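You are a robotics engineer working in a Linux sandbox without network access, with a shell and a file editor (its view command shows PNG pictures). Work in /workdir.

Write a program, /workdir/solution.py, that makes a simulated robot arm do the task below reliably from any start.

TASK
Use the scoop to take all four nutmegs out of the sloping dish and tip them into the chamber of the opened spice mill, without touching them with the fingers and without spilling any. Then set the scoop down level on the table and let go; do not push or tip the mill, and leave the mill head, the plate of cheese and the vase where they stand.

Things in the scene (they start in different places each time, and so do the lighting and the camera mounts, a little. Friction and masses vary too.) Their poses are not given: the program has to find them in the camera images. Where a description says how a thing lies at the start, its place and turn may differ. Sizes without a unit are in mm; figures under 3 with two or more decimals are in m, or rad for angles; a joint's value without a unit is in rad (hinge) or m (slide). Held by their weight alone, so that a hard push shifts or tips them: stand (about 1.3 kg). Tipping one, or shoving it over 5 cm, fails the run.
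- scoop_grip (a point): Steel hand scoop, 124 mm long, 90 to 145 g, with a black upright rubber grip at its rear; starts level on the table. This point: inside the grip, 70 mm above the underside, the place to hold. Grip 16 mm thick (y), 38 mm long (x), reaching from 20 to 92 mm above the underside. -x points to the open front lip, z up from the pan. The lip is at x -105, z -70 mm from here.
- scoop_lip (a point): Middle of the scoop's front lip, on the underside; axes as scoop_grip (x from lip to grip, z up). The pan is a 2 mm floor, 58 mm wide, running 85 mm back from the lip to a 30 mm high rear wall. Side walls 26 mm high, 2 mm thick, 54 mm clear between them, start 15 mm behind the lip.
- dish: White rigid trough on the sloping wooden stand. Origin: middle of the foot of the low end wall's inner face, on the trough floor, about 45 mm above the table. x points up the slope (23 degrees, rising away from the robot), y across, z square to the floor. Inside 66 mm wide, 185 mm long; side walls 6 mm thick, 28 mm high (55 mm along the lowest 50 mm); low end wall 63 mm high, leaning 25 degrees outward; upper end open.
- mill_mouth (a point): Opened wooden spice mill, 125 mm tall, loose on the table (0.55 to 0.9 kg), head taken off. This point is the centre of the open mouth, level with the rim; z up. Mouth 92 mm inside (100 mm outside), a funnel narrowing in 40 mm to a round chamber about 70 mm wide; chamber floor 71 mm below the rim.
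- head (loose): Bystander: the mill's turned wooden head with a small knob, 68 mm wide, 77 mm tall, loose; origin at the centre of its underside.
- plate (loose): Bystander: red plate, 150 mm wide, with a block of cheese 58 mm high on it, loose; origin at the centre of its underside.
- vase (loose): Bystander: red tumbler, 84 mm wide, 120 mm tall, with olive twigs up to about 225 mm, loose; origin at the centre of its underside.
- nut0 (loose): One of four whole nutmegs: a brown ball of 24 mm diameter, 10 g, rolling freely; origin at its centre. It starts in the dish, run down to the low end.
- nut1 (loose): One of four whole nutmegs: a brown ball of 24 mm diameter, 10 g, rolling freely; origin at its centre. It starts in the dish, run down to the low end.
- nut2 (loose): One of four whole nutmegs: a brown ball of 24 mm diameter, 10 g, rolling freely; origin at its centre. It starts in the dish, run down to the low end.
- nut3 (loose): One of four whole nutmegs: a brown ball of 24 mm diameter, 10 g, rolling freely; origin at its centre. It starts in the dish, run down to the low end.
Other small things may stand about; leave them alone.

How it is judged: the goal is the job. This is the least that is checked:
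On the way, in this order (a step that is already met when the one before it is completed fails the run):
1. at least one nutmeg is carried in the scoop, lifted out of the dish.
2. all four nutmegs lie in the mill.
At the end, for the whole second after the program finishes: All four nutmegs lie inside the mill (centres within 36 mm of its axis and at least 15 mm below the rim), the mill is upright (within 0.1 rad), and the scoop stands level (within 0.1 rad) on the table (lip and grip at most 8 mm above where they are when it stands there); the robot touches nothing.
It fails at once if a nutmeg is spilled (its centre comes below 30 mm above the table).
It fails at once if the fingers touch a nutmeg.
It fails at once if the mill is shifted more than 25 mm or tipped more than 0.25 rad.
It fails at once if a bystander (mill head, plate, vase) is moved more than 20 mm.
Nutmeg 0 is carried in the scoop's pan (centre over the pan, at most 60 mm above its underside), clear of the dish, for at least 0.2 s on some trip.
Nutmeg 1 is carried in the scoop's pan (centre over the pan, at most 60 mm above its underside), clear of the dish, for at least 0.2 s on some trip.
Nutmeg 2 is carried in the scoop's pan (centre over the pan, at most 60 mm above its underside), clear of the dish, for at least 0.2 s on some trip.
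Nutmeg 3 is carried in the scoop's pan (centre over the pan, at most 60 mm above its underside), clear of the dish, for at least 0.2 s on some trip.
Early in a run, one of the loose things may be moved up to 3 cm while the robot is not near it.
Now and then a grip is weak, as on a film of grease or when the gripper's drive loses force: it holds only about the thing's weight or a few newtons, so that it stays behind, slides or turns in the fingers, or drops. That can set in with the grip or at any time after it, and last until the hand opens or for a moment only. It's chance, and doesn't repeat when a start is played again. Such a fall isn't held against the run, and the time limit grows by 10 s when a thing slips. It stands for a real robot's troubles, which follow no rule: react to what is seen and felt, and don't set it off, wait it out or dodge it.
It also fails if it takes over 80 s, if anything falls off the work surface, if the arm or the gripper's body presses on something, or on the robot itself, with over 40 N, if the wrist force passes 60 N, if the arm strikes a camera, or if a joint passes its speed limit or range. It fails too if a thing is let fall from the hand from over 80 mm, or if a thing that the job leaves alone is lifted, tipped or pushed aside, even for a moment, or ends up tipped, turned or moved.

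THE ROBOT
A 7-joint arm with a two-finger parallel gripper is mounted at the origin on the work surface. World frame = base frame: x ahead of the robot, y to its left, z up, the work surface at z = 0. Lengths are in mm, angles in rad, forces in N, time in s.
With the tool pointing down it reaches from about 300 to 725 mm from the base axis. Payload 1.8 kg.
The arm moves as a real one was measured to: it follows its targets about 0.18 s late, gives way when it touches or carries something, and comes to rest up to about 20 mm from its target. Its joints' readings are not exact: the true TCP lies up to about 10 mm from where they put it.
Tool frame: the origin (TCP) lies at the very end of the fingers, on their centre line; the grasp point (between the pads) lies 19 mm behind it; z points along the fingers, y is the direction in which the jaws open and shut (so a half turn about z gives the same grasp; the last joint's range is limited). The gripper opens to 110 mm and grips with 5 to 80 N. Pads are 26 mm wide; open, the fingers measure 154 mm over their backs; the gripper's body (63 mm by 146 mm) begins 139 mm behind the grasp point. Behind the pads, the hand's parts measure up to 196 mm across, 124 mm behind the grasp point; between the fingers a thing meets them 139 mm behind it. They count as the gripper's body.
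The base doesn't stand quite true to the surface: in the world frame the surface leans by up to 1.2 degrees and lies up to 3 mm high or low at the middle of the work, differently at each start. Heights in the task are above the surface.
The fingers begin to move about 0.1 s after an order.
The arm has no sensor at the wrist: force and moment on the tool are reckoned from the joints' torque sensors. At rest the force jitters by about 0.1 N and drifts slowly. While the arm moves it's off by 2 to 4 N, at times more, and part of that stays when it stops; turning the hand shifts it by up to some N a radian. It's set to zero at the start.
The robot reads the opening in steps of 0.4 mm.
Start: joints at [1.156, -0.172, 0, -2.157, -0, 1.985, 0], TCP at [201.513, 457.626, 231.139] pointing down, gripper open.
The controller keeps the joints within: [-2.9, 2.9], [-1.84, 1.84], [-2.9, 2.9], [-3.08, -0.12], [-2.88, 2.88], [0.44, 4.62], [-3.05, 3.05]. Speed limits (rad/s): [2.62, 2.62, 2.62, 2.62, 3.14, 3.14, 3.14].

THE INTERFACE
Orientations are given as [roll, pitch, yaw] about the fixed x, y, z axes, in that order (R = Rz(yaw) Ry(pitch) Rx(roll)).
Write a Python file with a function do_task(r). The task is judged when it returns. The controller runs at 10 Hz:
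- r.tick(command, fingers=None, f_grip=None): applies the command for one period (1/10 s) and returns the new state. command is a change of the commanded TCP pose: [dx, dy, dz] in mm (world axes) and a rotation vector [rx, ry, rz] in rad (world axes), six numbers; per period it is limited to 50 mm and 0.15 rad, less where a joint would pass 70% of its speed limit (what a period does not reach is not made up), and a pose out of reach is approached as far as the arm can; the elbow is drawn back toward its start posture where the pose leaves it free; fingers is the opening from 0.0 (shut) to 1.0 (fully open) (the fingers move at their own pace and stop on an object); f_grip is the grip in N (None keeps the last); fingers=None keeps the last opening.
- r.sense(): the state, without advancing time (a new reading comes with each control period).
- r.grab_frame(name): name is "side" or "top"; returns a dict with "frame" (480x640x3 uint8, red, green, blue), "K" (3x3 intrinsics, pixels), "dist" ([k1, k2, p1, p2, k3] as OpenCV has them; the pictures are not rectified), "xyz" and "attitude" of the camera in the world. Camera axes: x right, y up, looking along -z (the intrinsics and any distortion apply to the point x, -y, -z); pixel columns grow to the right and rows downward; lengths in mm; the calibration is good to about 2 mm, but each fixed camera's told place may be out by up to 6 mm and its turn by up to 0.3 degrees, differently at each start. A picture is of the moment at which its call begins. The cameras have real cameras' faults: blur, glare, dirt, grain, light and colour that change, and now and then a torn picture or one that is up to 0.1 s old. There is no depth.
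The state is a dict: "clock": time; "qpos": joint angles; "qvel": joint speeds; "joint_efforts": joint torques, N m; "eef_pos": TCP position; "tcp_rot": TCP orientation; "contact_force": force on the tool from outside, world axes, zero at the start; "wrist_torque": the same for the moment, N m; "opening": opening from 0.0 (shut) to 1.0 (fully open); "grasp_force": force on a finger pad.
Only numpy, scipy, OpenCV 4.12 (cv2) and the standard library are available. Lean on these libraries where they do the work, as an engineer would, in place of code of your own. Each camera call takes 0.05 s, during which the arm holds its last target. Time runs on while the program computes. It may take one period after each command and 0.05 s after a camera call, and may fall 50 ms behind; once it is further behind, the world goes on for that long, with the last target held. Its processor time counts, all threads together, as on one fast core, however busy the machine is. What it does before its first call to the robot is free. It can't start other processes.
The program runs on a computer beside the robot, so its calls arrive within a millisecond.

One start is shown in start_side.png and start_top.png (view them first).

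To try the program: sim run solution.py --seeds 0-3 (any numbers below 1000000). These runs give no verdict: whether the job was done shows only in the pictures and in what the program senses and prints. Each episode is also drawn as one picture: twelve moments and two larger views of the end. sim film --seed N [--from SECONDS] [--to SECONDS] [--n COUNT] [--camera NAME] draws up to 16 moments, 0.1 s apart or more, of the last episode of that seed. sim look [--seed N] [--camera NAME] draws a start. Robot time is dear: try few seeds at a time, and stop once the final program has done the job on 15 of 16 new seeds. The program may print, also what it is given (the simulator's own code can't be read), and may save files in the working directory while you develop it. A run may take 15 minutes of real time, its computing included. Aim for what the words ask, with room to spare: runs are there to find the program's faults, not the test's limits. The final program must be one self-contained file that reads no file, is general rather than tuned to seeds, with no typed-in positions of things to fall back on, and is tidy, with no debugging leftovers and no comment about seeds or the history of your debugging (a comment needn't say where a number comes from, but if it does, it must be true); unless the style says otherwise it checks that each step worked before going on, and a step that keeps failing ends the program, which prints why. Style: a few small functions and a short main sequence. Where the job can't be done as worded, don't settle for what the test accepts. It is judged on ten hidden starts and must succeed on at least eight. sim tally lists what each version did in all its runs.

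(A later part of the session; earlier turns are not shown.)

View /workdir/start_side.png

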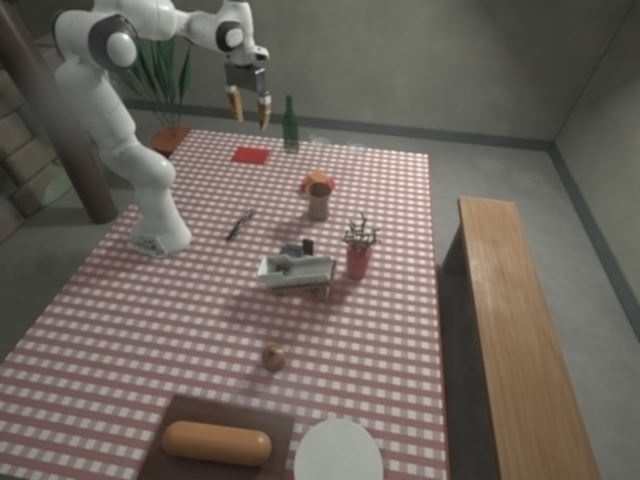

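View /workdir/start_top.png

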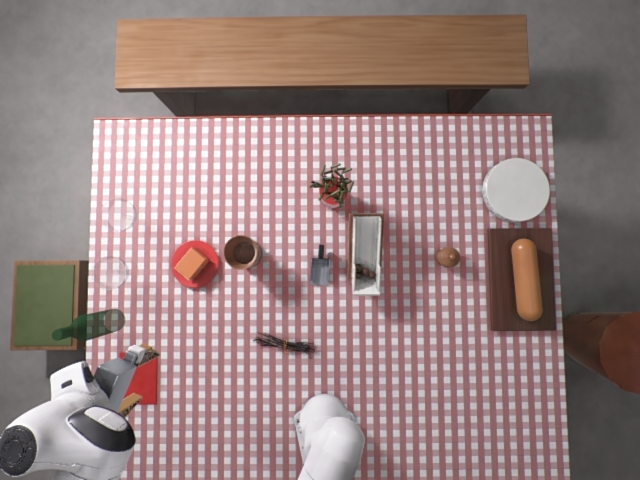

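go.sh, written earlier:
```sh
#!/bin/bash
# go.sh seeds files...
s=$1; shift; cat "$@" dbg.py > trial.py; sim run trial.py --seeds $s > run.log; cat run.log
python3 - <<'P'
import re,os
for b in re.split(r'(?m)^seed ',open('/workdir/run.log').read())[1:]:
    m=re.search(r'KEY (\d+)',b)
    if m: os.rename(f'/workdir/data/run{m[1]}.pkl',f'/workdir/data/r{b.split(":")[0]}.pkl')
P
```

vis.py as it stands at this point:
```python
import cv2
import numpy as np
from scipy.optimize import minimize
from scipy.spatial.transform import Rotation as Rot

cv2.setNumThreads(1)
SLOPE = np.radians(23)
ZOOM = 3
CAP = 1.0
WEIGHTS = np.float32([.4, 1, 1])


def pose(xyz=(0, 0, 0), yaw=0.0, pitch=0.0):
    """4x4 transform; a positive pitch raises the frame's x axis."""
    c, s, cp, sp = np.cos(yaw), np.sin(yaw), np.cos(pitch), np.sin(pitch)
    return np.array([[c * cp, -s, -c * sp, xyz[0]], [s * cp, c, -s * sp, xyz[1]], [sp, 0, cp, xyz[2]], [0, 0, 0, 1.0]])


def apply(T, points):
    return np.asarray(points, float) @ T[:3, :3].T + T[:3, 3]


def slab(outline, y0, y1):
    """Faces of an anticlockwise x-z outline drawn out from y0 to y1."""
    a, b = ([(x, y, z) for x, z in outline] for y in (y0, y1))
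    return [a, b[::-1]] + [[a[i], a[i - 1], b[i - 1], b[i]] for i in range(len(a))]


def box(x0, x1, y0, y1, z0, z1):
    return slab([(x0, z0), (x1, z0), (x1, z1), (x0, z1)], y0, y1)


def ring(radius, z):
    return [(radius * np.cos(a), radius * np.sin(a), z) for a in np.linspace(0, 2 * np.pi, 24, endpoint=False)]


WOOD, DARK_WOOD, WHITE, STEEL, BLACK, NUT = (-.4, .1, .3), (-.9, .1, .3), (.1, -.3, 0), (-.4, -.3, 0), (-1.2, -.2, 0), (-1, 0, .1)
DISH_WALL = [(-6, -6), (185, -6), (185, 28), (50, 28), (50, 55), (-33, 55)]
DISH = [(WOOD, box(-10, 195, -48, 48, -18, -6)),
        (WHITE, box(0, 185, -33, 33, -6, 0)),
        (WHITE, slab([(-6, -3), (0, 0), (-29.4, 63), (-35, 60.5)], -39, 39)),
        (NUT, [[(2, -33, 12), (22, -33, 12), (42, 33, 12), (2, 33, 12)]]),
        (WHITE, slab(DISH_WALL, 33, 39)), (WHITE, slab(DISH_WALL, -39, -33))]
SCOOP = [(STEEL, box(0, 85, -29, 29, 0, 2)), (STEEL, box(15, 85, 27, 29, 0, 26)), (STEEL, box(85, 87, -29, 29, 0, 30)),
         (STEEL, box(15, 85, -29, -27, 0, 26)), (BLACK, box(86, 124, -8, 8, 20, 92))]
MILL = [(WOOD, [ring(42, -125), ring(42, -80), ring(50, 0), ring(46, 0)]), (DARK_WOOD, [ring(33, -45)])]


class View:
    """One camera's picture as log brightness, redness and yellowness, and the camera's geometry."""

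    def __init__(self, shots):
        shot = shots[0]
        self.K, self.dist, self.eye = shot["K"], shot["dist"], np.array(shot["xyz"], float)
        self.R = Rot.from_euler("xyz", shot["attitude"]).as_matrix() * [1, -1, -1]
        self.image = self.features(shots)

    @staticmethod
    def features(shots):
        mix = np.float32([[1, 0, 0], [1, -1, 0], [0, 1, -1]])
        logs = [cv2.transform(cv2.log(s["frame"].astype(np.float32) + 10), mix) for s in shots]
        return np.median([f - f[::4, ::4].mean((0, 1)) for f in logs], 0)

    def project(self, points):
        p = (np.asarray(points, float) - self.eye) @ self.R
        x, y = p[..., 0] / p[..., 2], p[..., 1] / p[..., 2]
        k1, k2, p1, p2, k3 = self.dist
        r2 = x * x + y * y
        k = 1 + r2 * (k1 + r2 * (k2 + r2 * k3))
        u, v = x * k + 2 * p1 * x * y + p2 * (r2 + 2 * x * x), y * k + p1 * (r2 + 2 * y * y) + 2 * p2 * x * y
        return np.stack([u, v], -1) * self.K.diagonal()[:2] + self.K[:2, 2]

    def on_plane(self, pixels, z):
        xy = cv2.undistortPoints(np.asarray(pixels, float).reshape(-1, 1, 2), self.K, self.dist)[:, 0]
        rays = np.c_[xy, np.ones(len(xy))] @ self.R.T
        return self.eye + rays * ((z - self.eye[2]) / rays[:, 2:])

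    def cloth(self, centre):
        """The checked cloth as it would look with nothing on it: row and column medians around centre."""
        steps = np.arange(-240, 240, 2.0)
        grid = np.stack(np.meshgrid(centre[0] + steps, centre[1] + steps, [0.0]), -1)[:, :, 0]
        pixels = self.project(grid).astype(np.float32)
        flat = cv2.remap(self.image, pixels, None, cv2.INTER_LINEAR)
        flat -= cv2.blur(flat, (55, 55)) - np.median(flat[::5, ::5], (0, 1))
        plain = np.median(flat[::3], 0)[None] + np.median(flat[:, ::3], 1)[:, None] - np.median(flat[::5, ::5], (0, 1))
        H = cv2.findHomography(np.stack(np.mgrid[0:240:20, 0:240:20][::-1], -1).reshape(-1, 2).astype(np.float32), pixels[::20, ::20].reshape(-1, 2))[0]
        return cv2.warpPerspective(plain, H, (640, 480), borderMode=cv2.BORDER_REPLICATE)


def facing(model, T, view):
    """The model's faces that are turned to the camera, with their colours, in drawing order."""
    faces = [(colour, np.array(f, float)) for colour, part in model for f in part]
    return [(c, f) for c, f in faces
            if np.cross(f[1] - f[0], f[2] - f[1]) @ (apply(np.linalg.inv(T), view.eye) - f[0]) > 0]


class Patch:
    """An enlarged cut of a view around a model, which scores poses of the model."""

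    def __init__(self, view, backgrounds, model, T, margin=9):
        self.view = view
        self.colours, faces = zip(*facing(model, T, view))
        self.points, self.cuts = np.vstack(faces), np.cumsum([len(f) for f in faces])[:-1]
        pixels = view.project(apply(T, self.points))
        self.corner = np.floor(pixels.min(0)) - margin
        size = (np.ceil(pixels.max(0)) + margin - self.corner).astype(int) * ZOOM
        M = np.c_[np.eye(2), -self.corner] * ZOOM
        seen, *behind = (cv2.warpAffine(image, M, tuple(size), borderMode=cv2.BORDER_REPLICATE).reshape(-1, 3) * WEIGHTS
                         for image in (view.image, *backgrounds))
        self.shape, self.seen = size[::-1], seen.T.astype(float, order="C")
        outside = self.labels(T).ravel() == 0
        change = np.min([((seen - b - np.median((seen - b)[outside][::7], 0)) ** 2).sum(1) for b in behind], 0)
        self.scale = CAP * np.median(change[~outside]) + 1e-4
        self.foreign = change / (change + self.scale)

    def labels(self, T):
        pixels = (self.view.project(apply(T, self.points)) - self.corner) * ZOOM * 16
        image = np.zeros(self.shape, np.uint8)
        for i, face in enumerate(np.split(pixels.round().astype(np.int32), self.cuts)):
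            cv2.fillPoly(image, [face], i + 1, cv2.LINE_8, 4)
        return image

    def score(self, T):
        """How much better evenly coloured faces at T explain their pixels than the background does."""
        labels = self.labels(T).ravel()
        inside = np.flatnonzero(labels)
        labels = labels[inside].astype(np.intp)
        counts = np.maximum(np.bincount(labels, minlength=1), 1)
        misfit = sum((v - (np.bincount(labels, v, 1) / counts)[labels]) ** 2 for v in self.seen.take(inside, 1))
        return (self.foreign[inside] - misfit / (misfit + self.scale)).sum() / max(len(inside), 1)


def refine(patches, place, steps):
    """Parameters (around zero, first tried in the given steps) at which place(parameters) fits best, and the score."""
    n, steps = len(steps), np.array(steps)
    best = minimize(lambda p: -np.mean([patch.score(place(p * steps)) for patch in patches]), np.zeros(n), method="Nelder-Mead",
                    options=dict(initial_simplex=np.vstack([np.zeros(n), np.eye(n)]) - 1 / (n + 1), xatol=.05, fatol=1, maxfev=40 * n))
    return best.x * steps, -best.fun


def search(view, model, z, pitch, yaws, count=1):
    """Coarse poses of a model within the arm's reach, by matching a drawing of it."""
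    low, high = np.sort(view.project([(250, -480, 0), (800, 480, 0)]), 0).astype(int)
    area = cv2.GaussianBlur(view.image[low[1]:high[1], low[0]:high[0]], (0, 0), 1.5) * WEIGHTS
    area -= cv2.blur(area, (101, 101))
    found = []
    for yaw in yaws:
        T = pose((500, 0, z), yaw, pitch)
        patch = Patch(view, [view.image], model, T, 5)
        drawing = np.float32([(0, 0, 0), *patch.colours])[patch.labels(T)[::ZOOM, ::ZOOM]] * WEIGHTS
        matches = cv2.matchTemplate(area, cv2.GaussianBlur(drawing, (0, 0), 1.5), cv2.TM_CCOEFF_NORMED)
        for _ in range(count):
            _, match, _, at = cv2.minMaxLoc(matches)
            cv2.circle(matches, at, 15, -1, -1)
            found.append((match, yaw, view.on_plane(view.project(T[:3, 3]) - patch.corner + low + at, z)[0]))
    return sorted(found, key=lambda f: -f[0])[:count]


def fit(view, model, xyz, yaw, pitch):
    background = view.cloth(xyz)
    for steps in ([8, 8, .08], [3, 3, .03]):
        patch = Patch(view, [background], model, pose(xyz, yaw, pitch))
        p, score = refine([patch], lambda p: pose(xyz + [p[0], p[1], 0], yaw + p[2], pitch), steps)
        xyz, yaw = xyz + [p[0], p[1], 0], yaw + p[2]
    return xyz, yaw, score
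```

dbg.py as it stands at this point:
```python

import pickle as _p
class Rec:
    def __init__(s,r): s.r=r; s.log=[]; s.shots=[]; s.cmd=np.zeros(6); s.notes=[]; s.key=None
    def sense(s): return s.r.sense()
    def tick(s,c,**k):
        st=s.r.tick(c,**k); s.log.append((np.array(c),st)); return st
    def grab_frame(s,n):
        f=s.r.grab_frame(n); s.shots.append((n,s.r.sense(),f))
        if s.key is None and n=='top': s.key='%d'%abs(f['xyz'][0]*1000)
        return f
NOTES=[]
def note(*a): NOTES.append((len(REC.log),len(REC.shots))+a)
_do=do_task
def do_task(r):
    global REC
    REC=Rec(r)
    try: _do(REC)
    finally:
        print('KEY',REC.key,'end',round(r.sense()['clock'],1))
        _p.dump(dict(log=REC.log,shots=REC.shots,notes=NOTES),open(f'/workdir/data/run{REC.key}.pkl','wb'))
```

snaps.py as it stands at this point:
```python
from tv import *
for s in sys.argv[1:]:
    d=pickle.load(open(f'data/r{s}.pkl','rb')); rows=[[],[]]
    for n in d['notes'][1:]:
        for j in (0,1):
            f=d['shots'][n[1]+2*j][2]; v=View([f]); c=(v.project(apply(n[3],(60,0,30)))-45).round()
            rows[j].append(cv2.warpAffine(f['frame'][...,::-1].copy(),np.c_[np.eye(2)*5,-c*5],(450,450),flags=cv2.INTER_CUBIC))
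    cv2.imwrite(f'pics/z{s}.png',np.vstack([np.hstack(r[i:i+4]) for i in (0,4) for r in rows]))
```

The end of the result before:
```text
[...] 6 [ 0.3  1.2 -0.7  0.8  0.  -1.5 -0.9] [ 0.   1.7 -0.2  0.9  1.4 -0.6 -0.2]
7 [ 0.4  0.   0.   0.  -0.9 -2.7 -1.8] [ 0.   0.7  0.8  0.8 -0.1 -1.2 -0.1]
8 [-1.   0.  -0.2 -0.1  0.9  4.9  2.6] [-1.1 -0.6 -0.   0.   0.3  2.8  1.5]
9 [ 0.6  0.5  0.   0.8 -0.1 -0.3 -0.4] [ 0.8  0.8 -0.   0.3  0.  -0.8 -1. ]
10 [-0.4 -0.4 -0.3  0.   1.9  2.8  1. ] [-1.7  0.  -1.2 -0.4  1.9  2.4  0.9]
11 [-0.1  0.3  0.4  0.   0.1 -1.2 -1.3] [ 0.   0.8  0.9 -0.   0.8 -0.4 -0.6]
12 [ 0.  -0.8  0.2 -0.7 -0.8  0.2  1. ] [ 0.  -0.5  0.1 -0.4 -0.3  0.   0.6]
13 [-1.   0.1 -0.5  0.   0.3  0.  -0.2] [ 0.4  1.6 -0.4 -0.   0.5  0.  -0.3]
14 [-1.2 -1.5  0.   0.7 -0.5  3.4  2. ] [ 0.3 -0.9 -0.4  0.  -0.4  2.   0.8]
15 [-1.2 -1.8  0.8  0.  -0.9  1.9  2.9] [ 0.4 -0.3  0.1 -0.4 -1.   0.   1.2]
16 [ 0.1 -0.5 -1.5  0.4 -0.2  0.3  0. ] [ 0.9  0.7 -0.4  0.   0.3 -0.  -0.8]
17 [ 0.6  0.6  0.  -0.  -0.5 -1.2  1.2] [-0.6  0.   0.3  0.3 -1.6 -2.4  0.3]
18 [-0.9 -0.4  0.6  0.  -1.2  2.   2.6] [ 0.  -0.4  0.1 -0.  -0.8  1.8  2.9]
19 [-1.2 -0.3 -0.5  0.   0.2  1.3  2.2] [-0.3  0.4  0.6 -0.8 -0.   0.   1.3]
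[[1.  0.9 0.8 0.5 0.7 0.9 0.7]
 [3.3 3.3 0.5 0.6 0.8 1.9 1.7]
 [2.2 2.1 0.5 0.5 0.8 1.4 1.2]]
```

```bash
cd /workdir; cat > solution.py <<'E'
"""Scoop the nutmegs out of the sloping dish, tip them into the mill and set the scoop down.

Things are found by fitting drawings of them to the pictures. The arm is tied to the top camera by
looking at its own fingers, and the lip is led along the dish by touch. Poses are 4x4 matrices in mm;
the arm is steered by the pose of the scoop's lip, also while the hand is still empty.
"""
from itertools import product

import cv2
import numpy as np
from scipy.optimize import minimize
from scipy.spatial.transform import Rotation as Rot

cv2.setNumThreads(1)


class Failed(Exception):
    """A step did not work."""


class Slipped(Failed):
    """The scoop is no longer held as it was gripped."""


# ---------------------------------------------------------------- geometry

def pose(xyz=(0, 0, 0), yaw=0.0, pitch=0.0):
    """A positive pitch raises the frame's x axis, so it lowers the scoop's lip."""
    c, s, cp, sp = np.cos(yaw), np.sin(yaw), np.cos(pitch), np.sin(pitch)
    return np.array([[c * cp, -s, -c * sp, xyz[0]], [s * cp, c, -s * sp, xyz[1]], [sp, 0, cp, xyz[2]], [0, 0, 0, 1]])


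def apply(T, points):
    return np.asarray(points, float) @ T[:3, :3].T + T[:3, 3]


def yaw_of(T):
    return np.arctan2(T[1, 0], T[0, 0])


def difference(A, B):
    """Shift and rotation vector, in world axes, that lead from B to A."""
    return np.r_[A[:3, 3] - B[:3, 3], Rot.from_matrix(A[:3, :3] @ B[:3, :3].T).as_rotvec()]


def moved(T, change):
    T = T.copy()
    T[:3, 3] += change[:3]
    T[:3, :3] = Rot.from_rotvec(change[3:]).as_matrix() @ T[:3, :3]
    return T


def prism(a, b):
    """Faces between two outlines; a runs anticlockwise as seen from outside."""
    return [a, b[::-1]] + [[a[i], a[i - 1], b[i - 1], b[i]] for i in range(len(a))]


def slab(outline, y0, y1):
    return prism(*([(x, y, z) for x, z in outline] for y in (y0, y1)))


def box(x0, x1, y0, y1, z0, z1):
    return slab([(x0, z0), (x1, z0), (x1, z1), (x0, z1)], y0, y1)


def disc(radius, z):
    return [(radius * np.cos(a), radius * np.sin(a), z) for a in np.arange(24) * np.pi / 12]


def finger(side, base, tip):
    """A length of finger, 8 mm from the middle; base and tip are (thickness, z) in the tool frame."""
    outline = [(8, base[1]), (8 + base[0], base[1]), (8 + tip[0], tip[1]), (8, tip[1])][::side]
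    return prism(*([(x, side * y, z) for y, z in outline] for x in (13, -13)))


# Models are lists of (colour, faces), back to front. Colours are log brightness, redness and
# yellowness against the cloth, and only serve the first search.
WOOD, DARK_WOOD, WHITE = (-.4, .1, .3), (-.9, .1, .3), (.1, -.3, 0)
STEEL, BLACK, BROWN = (-.4, -.3, 0), (-1.2, -.2, 0), (-1, 0, .1)
SIDE_WALL = [(-6, -6), (185, -6), (185, 28), (50, 28), (50, 55), (-33, 55)]
DISH = [(WOOD, box(-10, 195, -48, 48, -18, -6)), (WHITE, box(0, 185, -33, 33, -6, 0)),
        (WHITE, slab([(-6, -3), (0, 0), (-29.4, 63), (-35, 60.5)], -39, 39)),
        (BROWN, [[(2, -33, 12), (32, -33, 12), (32, 33, 12), (2, 33, 12)]]),
        (WHITE, slab(SIDE_WALL, 33, 39)), (WHITE, slab(SIDE_WALL, -39, -33))]
PAN = [(STEEL, box(0, 45, -29, 29, 0, 2)), (STEEL, box(45, 85, -29, 29, 0, 2)), (STEEL, box(85, 87, -29, 29, 0, 30)),
       (STEEL, box(15, 85, 27, 29, 0, 26)), (STEEL, box(15, 85, -29, -27, 0, 26))]
GRIP = [(BLACK, box(86, 124, -8, 8, 20, 92))]
MILL = [(WOOD, [disc(42, -125), disc(42, -80), disc(50, 0), disc(46, 0)]), (DARK_WOOD, [disc(33, -45)])]
HAND = [(WOOD, finger(side, base, tip)) for side in (-1, 1)
        for base, tip in (((22, -50), (1, 0)), ((41, -115), (22, -50)), ((41, -158), (41, -115)))]
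HAND += [(STEEL, box(-27, 27, -73, 73, -220, -158))]

SLOPE, END_WALL = np.radians(23), np.radians(25)
# How each thing stands: model, height of its origin, pitch, and the yaws that are searched.
THINGS = {"dish": (DISH, 45, SLOPE, np.arange(-.6, .61, .1)),
          "scoop": (PAN + GRIP, 0, 0, np.arange(-.9, .91, .15)),
          "mill": (MILL, 125, 0, [0])}

PADS = pose((105, 0, 70))  # where the pads hold the scoop
LEAN = .17                 # the hand leans toward the lip, away from what stands behind the scoop
GRASP = np.linalg.inv(PADS @ pose(pitch=LEAN) @ pose((0, 0, -19)) @ np.diag([1, -1, -1, 1]))  # lip in the tool frame
GRIP_FORCE, OPEN = 70, 44 / 110
CARRY_HEIGHT, CARRY_PITCH, SCOOP_PITCH, POUR_YAW = 215, -.21, SLOPE + .09, 2.0
SHOW = pose((430, 30, CARRY_HEIGHT), 1.5, CARRY_PITCH)  # both cameras see into the pan here


# ---------------------------------------------------------------- pictures

class View:
    """A camera's geometry and its picture as log brightness, redness and yellowness."""

    def __init__(self, r, name, shift=0.0):
        shots = [r.grab_frame(name) for _ in range(3)]
        self.K, self.dist, self.eye = shots[0]["K"], shots[0]["dist"], np.array(shots[0]["xyz"], float) + shift
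        self.R = Rot.from_euler("xyz", shots[0]["attitude"]).as_matrix() * [1, -1, -1]
        mix = np.float32([[.2, 0, 0], [1, -1, 0], [0, 1, -1]])
        a, b, c = (cv2.transform(cv2.log(s["frame"].astype(np.float32) + 10), mix) for s in shots)
        a, b, c = (cv2.subtract(f, cv2.mean(f)) for f in (a, b, c))
        self.image = np.maximum(np.minimum(a, b), np.minimum(np.maximum(a, b), c))  # median: drops a torn picture

    def project(self, points):
        p = (np.asarray(points, float) - self.eye) @ self.R
        return cv2.projectPoints(p.reshape(-1, 3), np.zeros(3), np.zeros(3), self.K, self.dist)[0].reshape(*p.shape[:-1], 2)

    def on_plane(self, pixel, z):
        ray = self.R @ np.r_[cv2.undistortPoints(np.float64([[pixel]]), self.K, self.dist)[0, 0], 1]
        return self.eye + ray * (z - self.eye[2]) / ray[2]

    def cloth(self, centre):
        """The checked cloth around centre as if nothing stood on it, from its row and column medians."""
        cells = np.float32(list(product(range(0, 241, 40), repeat=2)))
        H = cv2.findHomography(cells, self.project(np.c_[centre[:2] + 2 * cells - 240, np.zeros(len(cells))]))[0]
        flat = cv2.warpPerspective(self.image, H, (240, 240), flags=cv2.INTER_LINEAR | cv2.WARP_INVERSE_MAP)
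        flat -= cv2.blur(flat, (55, 55))
        plain = np.median(flat[::3], 0)[None] + np.median(flat[:, ::3], 1)[:, None]
        return cv2.warpPerspective(plain, H, self.image.shape[1::-1], borderMode=cv2.BORDER_REPLICATE)


class Patch:
    """An enlarged cut of a view around a model near pose T, which scores poses of that model."""
    ZOOM = 3

    def __init__(self, view, backgrounds, model, T, margin=9):
        self.view, eye = view, apply(np.linalg.inv(T), view.eye)
        faces = [(colour, np.array(f, float)) for colour, part in model for f in part]
        self.colours, faces = zip(*[(c, f) for c, f in faces if np.cross(f[1] - f[0], f[2] - f[1]) @ (eye - f[0]) > 0])
        self.points, self.cuts = np.vstack(faces), np.cumsum([len(f) for f in faces])[:-1]
        pixels = view.project(apply(T, self.points))
        self.corner = np.floor(pixels.min(0)) - margin
        size = (np.ceil(pixels.max(0)) + margin - self.corner).astype(int) * self.ZOOM
        M = np.c_[np.eye(2), -self.corner] * self.ZOOM
        seen, *behind = (cv2.warpAffine(image, M, tuple(size), borderMode=cv2.BORDER_REPLICATE).reshape(-1, 3)
                         for image in (view.image, *backgrounds))
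        self.shape, self.seen = size[::-1], seen.T.astype(float, order="C")
        outside = self.labels(T).ravel() == 0
        change = np.min([((seen - b - np.median((seen - b)[outside][::7], 0)) ** 2).sum(1) for b in behind], 0)
        self.scale = 4 * np.quantile(change[::7], (1 + outside.mean()) / 2) + 1e-4
        self.foreign = change / (change + self.scale)

    def labels(self, T):
        pixels = (self.view.project(apply(T, self.points)) - self.corner) * self.ZOOM * 16
        image = np.zeros(self.shape, np.uint8)
        for i, face in enumerate(np.split(pixels.round().astype(np.int32), self.cuts)):
            cv2.fillPoly(image, [face], i + 1, cv2.LINE_8, 4)
        return image

    def score(self, T):
        """How much better evenly coloured faces at T explain their pixels than the background does."""
        labels = self.labels(T).ravel()
        inside = np.flatnonzero(labels)
        labels = labels[inside].astype(np.intp)
        counts = np.maximum(np.bincount(labels, minlength=1), 1)
        misfit = sum((v - (np.bincount(labels, v, 1) / counts)[labels]) ** 2 for v in self.seen.take(inside, 1))
        return (self.foreign[inside] - misfit / (misfit + self.scale)).sum() / max(len(inside), 1)


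def refine(patches, place, steps, starts):
    """The parameters at which the pose place(parameters) fits best, going on from the best start, and the score."""
    def cost(p):
        return -np.mean([patch.score(place(p * steps)) for patch in patches])

    n, start = len(steps), min(np.array(list(starts)) / steps, key=cost)
    options = dict(initial_simplex=start + np.vstack([np.zeros(n), np.eye(n)]), xatol=.06, fatol=1, maxfev=35 * n)
    best = minimize(cost, start, method="Nelder-Mead", options=options)
    return best.x * steps, -best.fun


def search(view, name):
    """Rough place and yaw of a thing within the arm's reach, by template matching."""
    model, z, pitch, yaws = THINGS[name]
    low, high = np.sort(view.project([(250, -480, 0), (800, 480, 0)]), 0).astype(int)
    area = cv2.GaussianBlur(view.image[low[1]:high[1], low[0]:high[0]], (0, 0), 1.5) * np.float32([2, 1, 1])
    area -= cv2.blur(area, (101, 101))
    found = []
    for yaw in yaws:
        T = pose((500, 0, z), yaw, pitch)
        patch = Patch(view, [view.image], model, T, 5)
        drawing = np.float32([(0, 0, 0), *patch.colours])[patch.labels(T)[::patch.ZOOM, ::patch.ZOOM]]
        drawing = cv2.GaussianBlur(drawing, (0, 0), 1.5) * np.float32([.4, 1, 1])
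        _, match, _, at = cv2.minMaxLoc(cv2.matchTemplate(area, drawing, cv2.TM_CCOEFF_NORMED))
        found.append((match, yaw, view.on_plane(view.project(T[:3, 3]) - patch.corner + low + at, z)))
    match, yaw, xyz = max(found, key=lambda f: f[0])
    if match < .4:
        raise Failed(f"the {name} is not to be seen")
    return pose(xyz, yaw, pitch)


def locate(view, name, T, reach=8):
    """Pose of a thing that stands within about reach of pose T."""
    model, _, pitch, _ = THINGS[name]
    cloth = view.cloth(T[:3, 3])
    for shifts, steps in ((np.arange(-reach, reach + 1, 8), [4, 4, .06]), ([0], [2, 2, .02])):
        def place(p, T=T):
            return pose(T[:3, 3] + [p[0], p[1], 0], yaw_of(T) + p[2], pitch)

        patch = Patch(view, [cloth], model, T, 8 + max(shifts) // 3)
        p, score = refine([patch], place, steps, product(shifts, shifts, [0]))
        T = place(p)
    print("locate", name, T[:3, 3].round(1), round(yaw_of(T), 3), round(score, 3))
    if score < .05:
        raise Failed(f"the {name} is not where it was seen")
    return T


# ---------------------------------------------------------------- arm

class Arm:
    """Leads the lip along goal poses, trimming away the error that the arm's friction and sag leave."""

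    def __init__(self, r):
        self.r, self.state = r, r.sense()
        self.tool = GRASP          # lip in the tool frame
        self.offset = np.zeros(3)  # from where the joints put the TCP to where the top camera sees it
        self.trim, self.tare, self.holding = np.zeros(6), np.zeros(3), False
        self.command = self.tcp()
        self.goal = self.due = self.lip()

    def tcp(self):
        return moved(pose(self.offset), np.r_[self.state["eef_pos"], Rot.from_euler("xyz", self.state["tcp_rot"]).as_rotvec()])

    def lip(self):
        return self.tcp() @ self.tool

    def force(self):
        return self.state["contact_force"] - self.tare

    def correct(self, shift=(0, 0, 0), tool=None):
        """Take on a better offset or lip pose in the hand, without moving."""
        tool = self.tool if tool is None else tool
        self.goal = self.due = pose(shift) @ self.goal @ np.linalg.inv(self.tool) @ tool
        self.command, self.offset, self.tool = pose(shift) @ self.command, self.offset + shift, tool

    def step(self, goal, soft=(), **hand):
        """One period toward goal; the error along the soft directions is not trimmed."""
        error = difference(self.due, self.lip())
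        for direction in soft:
            error[:3] -= direction * (error[:3] @ direction)
        limit = np.repeat([4, .015], 3)
        self.trim = np.clip(self.trim + .25 * np.clip(error, -limit, limit), -4 * limit, 4 * limit)
        command = moved(goal, self.trim) @ np.linalg.inv(self.tool)
        self.state = self.r.tick(difference(command, self.command), **hand)
        self.command, self.due, self.goal = command, self.goal, goal
        if self.holding and self.state["opening"] * 110 < 8:
            raise Slipped("the scoop has left the fingers")

    def wait(self, seconds, **hand):
        for _ in range(round(seconds * 10)):
            self.step(self.goal, **hand)

    def move(self, goal, speed=220, turn=.7, settle=0.0):
        """Smooth straight move at the given mean speeds (mm/s, rad/s)."""
        start, change = self.goal, difference(goal, self.goal)
        n = int(10 * max(np.linalg.norm(change[:3]) / speed, np.linalg.norm(change[3:]) / turn)) + 3
        for u in np.arange(1, n + 1) / n:
            self.step(moved(start, change * u * u * (3 - 2 * u)))
        self.wait(settle)

    def zero_force(self):
        forces = []
        for _ in range(3):
            self.step(self.goal)
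            forces.append(self.state["contact_force"])
        self.tare = np.mean(forces, 0)

    def press(self, pushes, change=np.zeros(6)):
        """One period that moves the goal by change and seeks each (direction, force) of pushes."""
        change = change + np.r_[sum(d * np.clip(.45 * (f + self.force() @ d), -3, 2) for d, f in pushes), 0, 0, 0]
        self.step(moved(self.goal, change), [d for d, _ in pushes])

    def touch(self, direction, force, distance, keep=()):
        """Advance until the lip is stopped by the given force; False if it goes the whole distance."""
        way = [self.lip()[:3, 3] @ direction]
        while way[-1] - way[0] < distance and len(way) < 20 + distance:
            self.press([(direction, force), *keep])
            way.append(self.lip()[:3, 3] @ direction)
            if len(way) > 3 and way[-1] - way[-3] < .8 and -self.force() @ direction > .7 * force:
                return True
        return False


# ---------------------------------------------------------------- the job

class Job:
    def __init__(self, r):
        self.r, self.arm, self.side_shift = r, Arm(r), np.zeros(3)
        self.first = self.views()
        self.dish, self.scoop, self.mill = (locate(self.first[0], name, search(self.first[0], name)) for name in THINGS)

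    def views(self):
        return View(self.r, "top"), View(self.r, "side", self.side_shift)

    def hand_error(self, view, background, axes, model=HAND):
        """Shift along two world axes from where the hand is believed to be to where the view shows it."""
        self.arm.state = self.r.sense()
        T, axes = self.arm.tcp(), np.eye(3)[list(axes)]
        patch = Patch(view, [background, view.cloth(T[:3, 3])], model, T, 14)
        p, score = refine([patch], lambda p: pose(p @ axes) @ T, [3, 3], product(range(-21, 22, 7), repeat=2))
        print("hand", p.round(1), round(score, 3))
        if score < .03:
            raise Failed("the fingers are not to be seen")
        return p @ axes

    def pick_up(self):
        arm = self.arm
        arm.wait(.1, fingers=16 / 110)
        beside = pose(self.scoop[:3, 3] + [-20, 130, 150], 0, .42)
        arm.move(pose((0, 0, 70)) @ beside, 280)
        arm.move(beside, settle=.3)
        top, side = self.views()
        arm.correct(self.hand_error(top, self.first[0].image, (0, 1)))
        self.side_shift -= self.hand_error(side, self.first[1].image, (0, 2))
        self.scoop = locate(top, "scoop", self.scoop, 32)
        arm.wait(.1, fingers=OPEN)
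        arm.move(pose((0, 0, 100)) @ self.scoop)
        arm.move(pose((0, 0, 55)) @ self.scoop, settle=.3)
        arm.move(self.scoop, 80, settle=.5)
        arm.wait(.6, fingers=0, f_grip=GRIP_FORCE)
        if not 10 < arm.state["opening"] * 110 < 20:
            raise Failed("the fingers did not close on the grip")
        arm.holding = True
        arm.move(pose((0, 0, 150)) @ self.scoop)

    def check_hold(self):
        arm = self.arm
        arm.move(SHOW, settle=.3)
        views = self.views()
        arm.state = self.r.sense()
        T = arm.tcp() @ GRASP
        patches = [Patch(v, [first.image, v.cloth(T[:3, 3])], PAN, T, 22) for v, first in zip(views, self.first)]

        def place(p):
            return T @ PADS @ pose(p[:3], 0, p[3]) @ np.linalg.inv(PADS)

        p, score = refine(patches, place, [3, 3, 3, .05], product([0], [0], [-16, -8, 0, 8], np.arange(-.45, 1, .15)))
        print("hold", p.round(2), round(score, 3), "lip", (np.linalg.inv(T) @ place(p))[:3, 3].round(1))

    def scoop_up(self):
        arm, dish = self.arm, self.dish
        along, across, up = dish[:3, :3].T
        above = pose(np.r_[apply(dish, (-30, 0, 0))[:2], CARRY_HEIGHT], yaw_of(dish), CARRY_PITCH)
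        entry = pose(apply(dish, (70, 0, 45)), yaw_of(dish), SCOOP_PITCH)
        arm.move(above @ pose(pitch=.3))
        arm.move(entry, settle=.4)
        top = View(self.r, "top")
        grip = [(colour, [apply(arm.tool, f) for f in part]) for colour, part in GRIP]
        arm.correct(self.hand_error(top, self.first[0].image, (0, 1), grip + HAND))
        self.mill = locate(top, "mill", self.mill, 32)
        arm.move(entry, settle=.4)
        arm.zero_force()
        ok = arm.touch(-up, 3.5, 65)
        print("floor", ok, apply(np.linalg.inv(dish), arm.lip()[:3, 3]).round(1), arm.state["clock"])
        ok = arm.touch(-along, 4.5, 90, [(-up, 2)])
        print("end", ok, apply(np.linalg.inv(dish), arm.lip()[:3, 3]).round(1), arm.state["clock"])
        wall = up * np.cos(END_WALL) - along * np.sin(END_WALL)
        into = -up * np.sin(END_WALL) - along * np.cos(END_WALL)
        start = arm.lip()[:3, 3]
        arm.goal = pose(wall * ((start - arm.goal[:3, 3]) @ wall)) @ arm.goal
        for _ in range(28):
            arm.press([(into, 3)], np.r_[wall * 55, across * (SCOOP_PITCH + .09)] / 28)
        for _ in range(5):
            arm.press([(into, 2)])
        print("top", apply(np.linalg.inv(dish), arm.lip()[:3, 3]).round(1), arm.state["clock"])
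        arm.move(pose(arm.goal[:3, 3] + [0, 0, 45], yaw_of(dish), CARRY_PITCH), 80)
        arm.move(above, 160)

    def pour(self):
        arm = self.arm
        spout = pose(self.mill[:3, 3], POUR_YAW) @ pose((18, 0, 0))
        arm.move(spout @ pose((0, 0, 60), 0, CARRY_PITCH), 170)
        arm.move(spout @ pose((0, 0, 24), 0, -.1), settle=.4)
        arm.move(spout @ pose((0, 0, 12), 0, .45), turn=.28, settle=.4)
        arm.move(spout @ pose((0, 0, 70)))
        arm.move(pose((430, 1.3 * self.mill[1, 3], CARRY_HEIGHT), 1.5))
        top = View(self.r, "top")
        self.dish = locate(top, "dish", self.dish)

    def put_down(self):
        arm = self.arm
        arm.move(pose((0, 0, 170)) @ self.scoop)
        arm.move(pose((0, 0, 15)) @ self.scoop, settle=.2)
        arm.zero_force()
        if not arm.touch(np.array([0, 0, -1.]), 3.5, 35):
            raise Failed("the scoop did not meet the table")
        arm.holding = False
        arm.wait(.6, fingers=OPEN)
        arm.move(pose((0, 0, 130)) @ arm.goal)


def do_task(r):
    try:
        job = Job(r)
        job.pick_up()
        job.check_hold()
        job.scoop_up()
        job.check_hold()
        job.pour()
        job.check_hold()
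        job.put_down()
    except Failed as why:
        print("Stopped:", why)
E
cat > dbg.py <<'E'

import pickle as _p
class Rec:
    def __init__(s,r): s.r=r; s.log=[]; s.shots=[]; s.key=None
    def sense(s): return s.r.sense()
    def tick(s,c,**k):
        st=s.r.tick(c,**k); return st
    def grab_frame(s,n):
        f=s.r.grab_frame(n); s.shots.append((n,s.r.sense(),f))
        if s.key is None and n=='top': s.key='%d'%abs(f['xyz'][0]*1000)
        return f
FITS=[]
_vi=View.__init__
def _vinit(s,r,*a,**k):
    _vi(s,r,*a,**k); s.idx=len(REC.shots)-1
View.__init__=_vinit
_refine=refine
def refine(patches,place,steps,starts):
    p,sc=_refine(patches,place,steps,starts)
    for q in patches: FITS.append(dict(idx=q.view.idx,corner=q.corner,labels=q.labels(place(p)),score=sc,T=place(p),p=p,eye=q.view.eye,t=REC.sense()['clock']))
    return p,sc
_step=Arm.step
def _s(a,*x,**k):
    try: _step(a,*x,**k)
    finally: REC.log.append(dict(st=a.state,lip=a.lip(),goal=a.goal,trim=a.trim,F=a.force(),dish=getattr(JOB[0],'dish',None) if JOB else None))
Arm.step=_s
JOB=[]
_ji=Job.__init__
def _j(s,r): JOB.append(s); _ji(s,r)
Job.__init__=_j
_do=do_task
def do_task(r):
    global REC
    REC=Rec(r)
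    try: _do(REC)
    finally:
        print('KEY',REC.key,'end',round(r.sense()['clock'],1))
        _p.dump(dict(log=REC.log,shots=REC.shots,fits=FITS),open(f'/workdir/data/run{REC.key}.pkl','wb'))
E
cat > fits.py <<'E'
import pickle,sys,cv2,numpy as np
rows=[]
for s in sys.argv[1:]:
    d=pickle.load(open(f'data/r{s}.pkl','rb')); ims=[]; F=d['fits']
    for i,f in enumerate(F):
        if i+1<len(F) and F[i+1]['idx']==f['idx'] and len(f['p'])==3 and np.linalg.norm(F[i+1]['T'][:3,3]-f['T'][:3,3])<6: continue
        if f['idx']<6 and len(sys.argv)>3: continue
        lab=cv2.resize(f['labels'],None,fx=2,fy=2,interpolation=cv2.INTER_NEAREST)
        im=cv2.warpAffine(d['shots'][f['idx']][2]['frame'][...,::-1].copy(),np.c_[np.eye(2),-f['corner']+1/12]*6,lab.shape[::-1],flags=cv2.INTER_CUBIC)
        e=(lab!=np.roll(lab,1,0))|(lab!=np.roll(lab,1,1)); im[e]=im[e]*.3+np.array([0,170,0])
        k=280/max(im.shape); im=cv2.resize(im,None,fx=k,fy=k,interpolation=cv2.INTER_AREA); o=np.zeros((280,280,3),np.uint8); o[:im.shape[0],:im.shape[1]]=im
        cv2.putText(o,f"{s} t{f['t']:.0f} {f['score']:.2f}",(3,15),0,.55,(255,255,0),2); ims.append(o)
    ims+=[ims[0]*0]*(-len(ims)%7); rows+=[np.hstack(ims[i:i+7]) for i in range(0,len(ims),7)]
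cv2.imwrite('pics/f.png',np.vstack(rows))
E
cat > trace.py <<'E'
import pickle,sys,numpy as np
np.set_printoptions(precision=1,suppress=True,linewidth=200,formatter={'float':lambda x:'%6.1f'%x})
d=pickle.load(open(f'data/r{sys.argv[1]}.pkl','rb'))
for l in d['log'][::int(sys.argv[4]) if len(sys.argv)>4 else 1]:
    if float(sys.argv[2])<=l['st']['clock']<=float(sys.argv[3]):
        D=np.linalg.inv(l['dish']); L=D@l['lip']; G=D@l['goal']
        print('%.1f'%l['st']['clock'],L[:3,3],'p%5.1f y%4.1f r%4.1f'%(np.degrees(np.arcsin(l['lip'][2,0])),np.degrees(L[1,0]),np.degrees(l['lip'][2,1])),'g',G[:3,3]-L[:3,3],'F',D[:3,:3]@l['F'],'M',D[:3,:3]@l['st']['wrist_torque']*100,'%.1f %.0f'%(l['st']['opening']*110,l['st']['grasp_force']))
E
mv trace.py tr.py; ./go.sh 7-8 solution.py; python3 fits.py 7 8
```

View /workdir/pics/f.png

```text
seed 7: ran (53.13 s, 0.83 s of it while the program computed)
  peaks (forces smoothed over 0.04 s; joint_speed as a share of its limit): {'wrist_N': 5.46, 'joint_speed': 0.56}
  printed:
    locate dish [ 473.8 -151.2   45. ] -0.088 0.175
    locate scoop [410.4  -3.1   0. ] -0.139 0.17
    locate mill [563.8 213.4 125. ] 0.02 0.139
    hand [-8.1 -6.5] 0.166
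    hand [1.2 4.5] 0.184
    locate scoop [396.2  -9.7   0. ] -0.143 0.183
    hold [ 0.45 -0.18  8.92  0.29] 0.073 lip [ 24.8  -0.2 -18.1]
    hand [-0.8  8.1] 0.16
    locate mill [563.8 213.5 125. ] 0.023 0.138
    floor True [70.3  0.  -5.7] 22.8833
    end True [22.2  1.9 -5.8] 27.1833
    top [-4.6 -0.9 40.1] 30.4833
    hold [1.87 0.93 1.95 0.18] 0.063 lip [ 15.8   0.9 -15.4]
    locate dish [ 472.5 -151.4   45. ] -0.086 0.179
    hold [ 5.98  2.22  3.48 -0.02] 0.055 lip [4.5 2.2 5.7]
    KEY 413366 end 51.8
seed 8: ran (49.24 s, 0.74 s of it while the program computed)
  peaks (forces smoothed over 0.04 s; joint_speed as a share of its limit): {'wrist_N': 5.11, 'joint_speed': 0.47}
  printed:
    locate dish [417.4 195.2  45. ] 0.087 0.151
    locate scoop [385.1  39.    0. ] -0.348 0.204
    locate mill [ 604.2 -229.7  125. ] 0.056 0.191
    hand [-5.6 -6.3] 0.171
    hand [-1.5 -4.5] 0.138
    locate scoop [400.3  41.2   0. ] -0.333 0.199
    hold [ 1.69  0.87 10.59  0.25] 0.081 lip [ 22.3   0.9 -13.2]
    hand [0.4 0.5] 0.151
    locate mill [ 604.2 -229.6  125. ] 0.11 0.191
    floor True [70.7 -4.2 21.3] 19.6167
    end True [37.4  0.4 14.3] 22.8167
    top [-3.   0.6 53.2] 26.1167
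    hold [2.   1.86 8.99 0.21] 0.073 lip [ 18.5   1.9 -11. ]
    locate dish [417.4 195.2  45. ] 0.087 0.151
    hold [17.7   5.62  1.74 -0.04] 0.094 lip [15.3  5.6  5.5]
    KEY 468824 end 47.9
seed 7 drawn, picture: /workdir/pics/film_26_7.png
seed 8 drawn, picture: /workdir/pics/film_26_8.png
2 run
```

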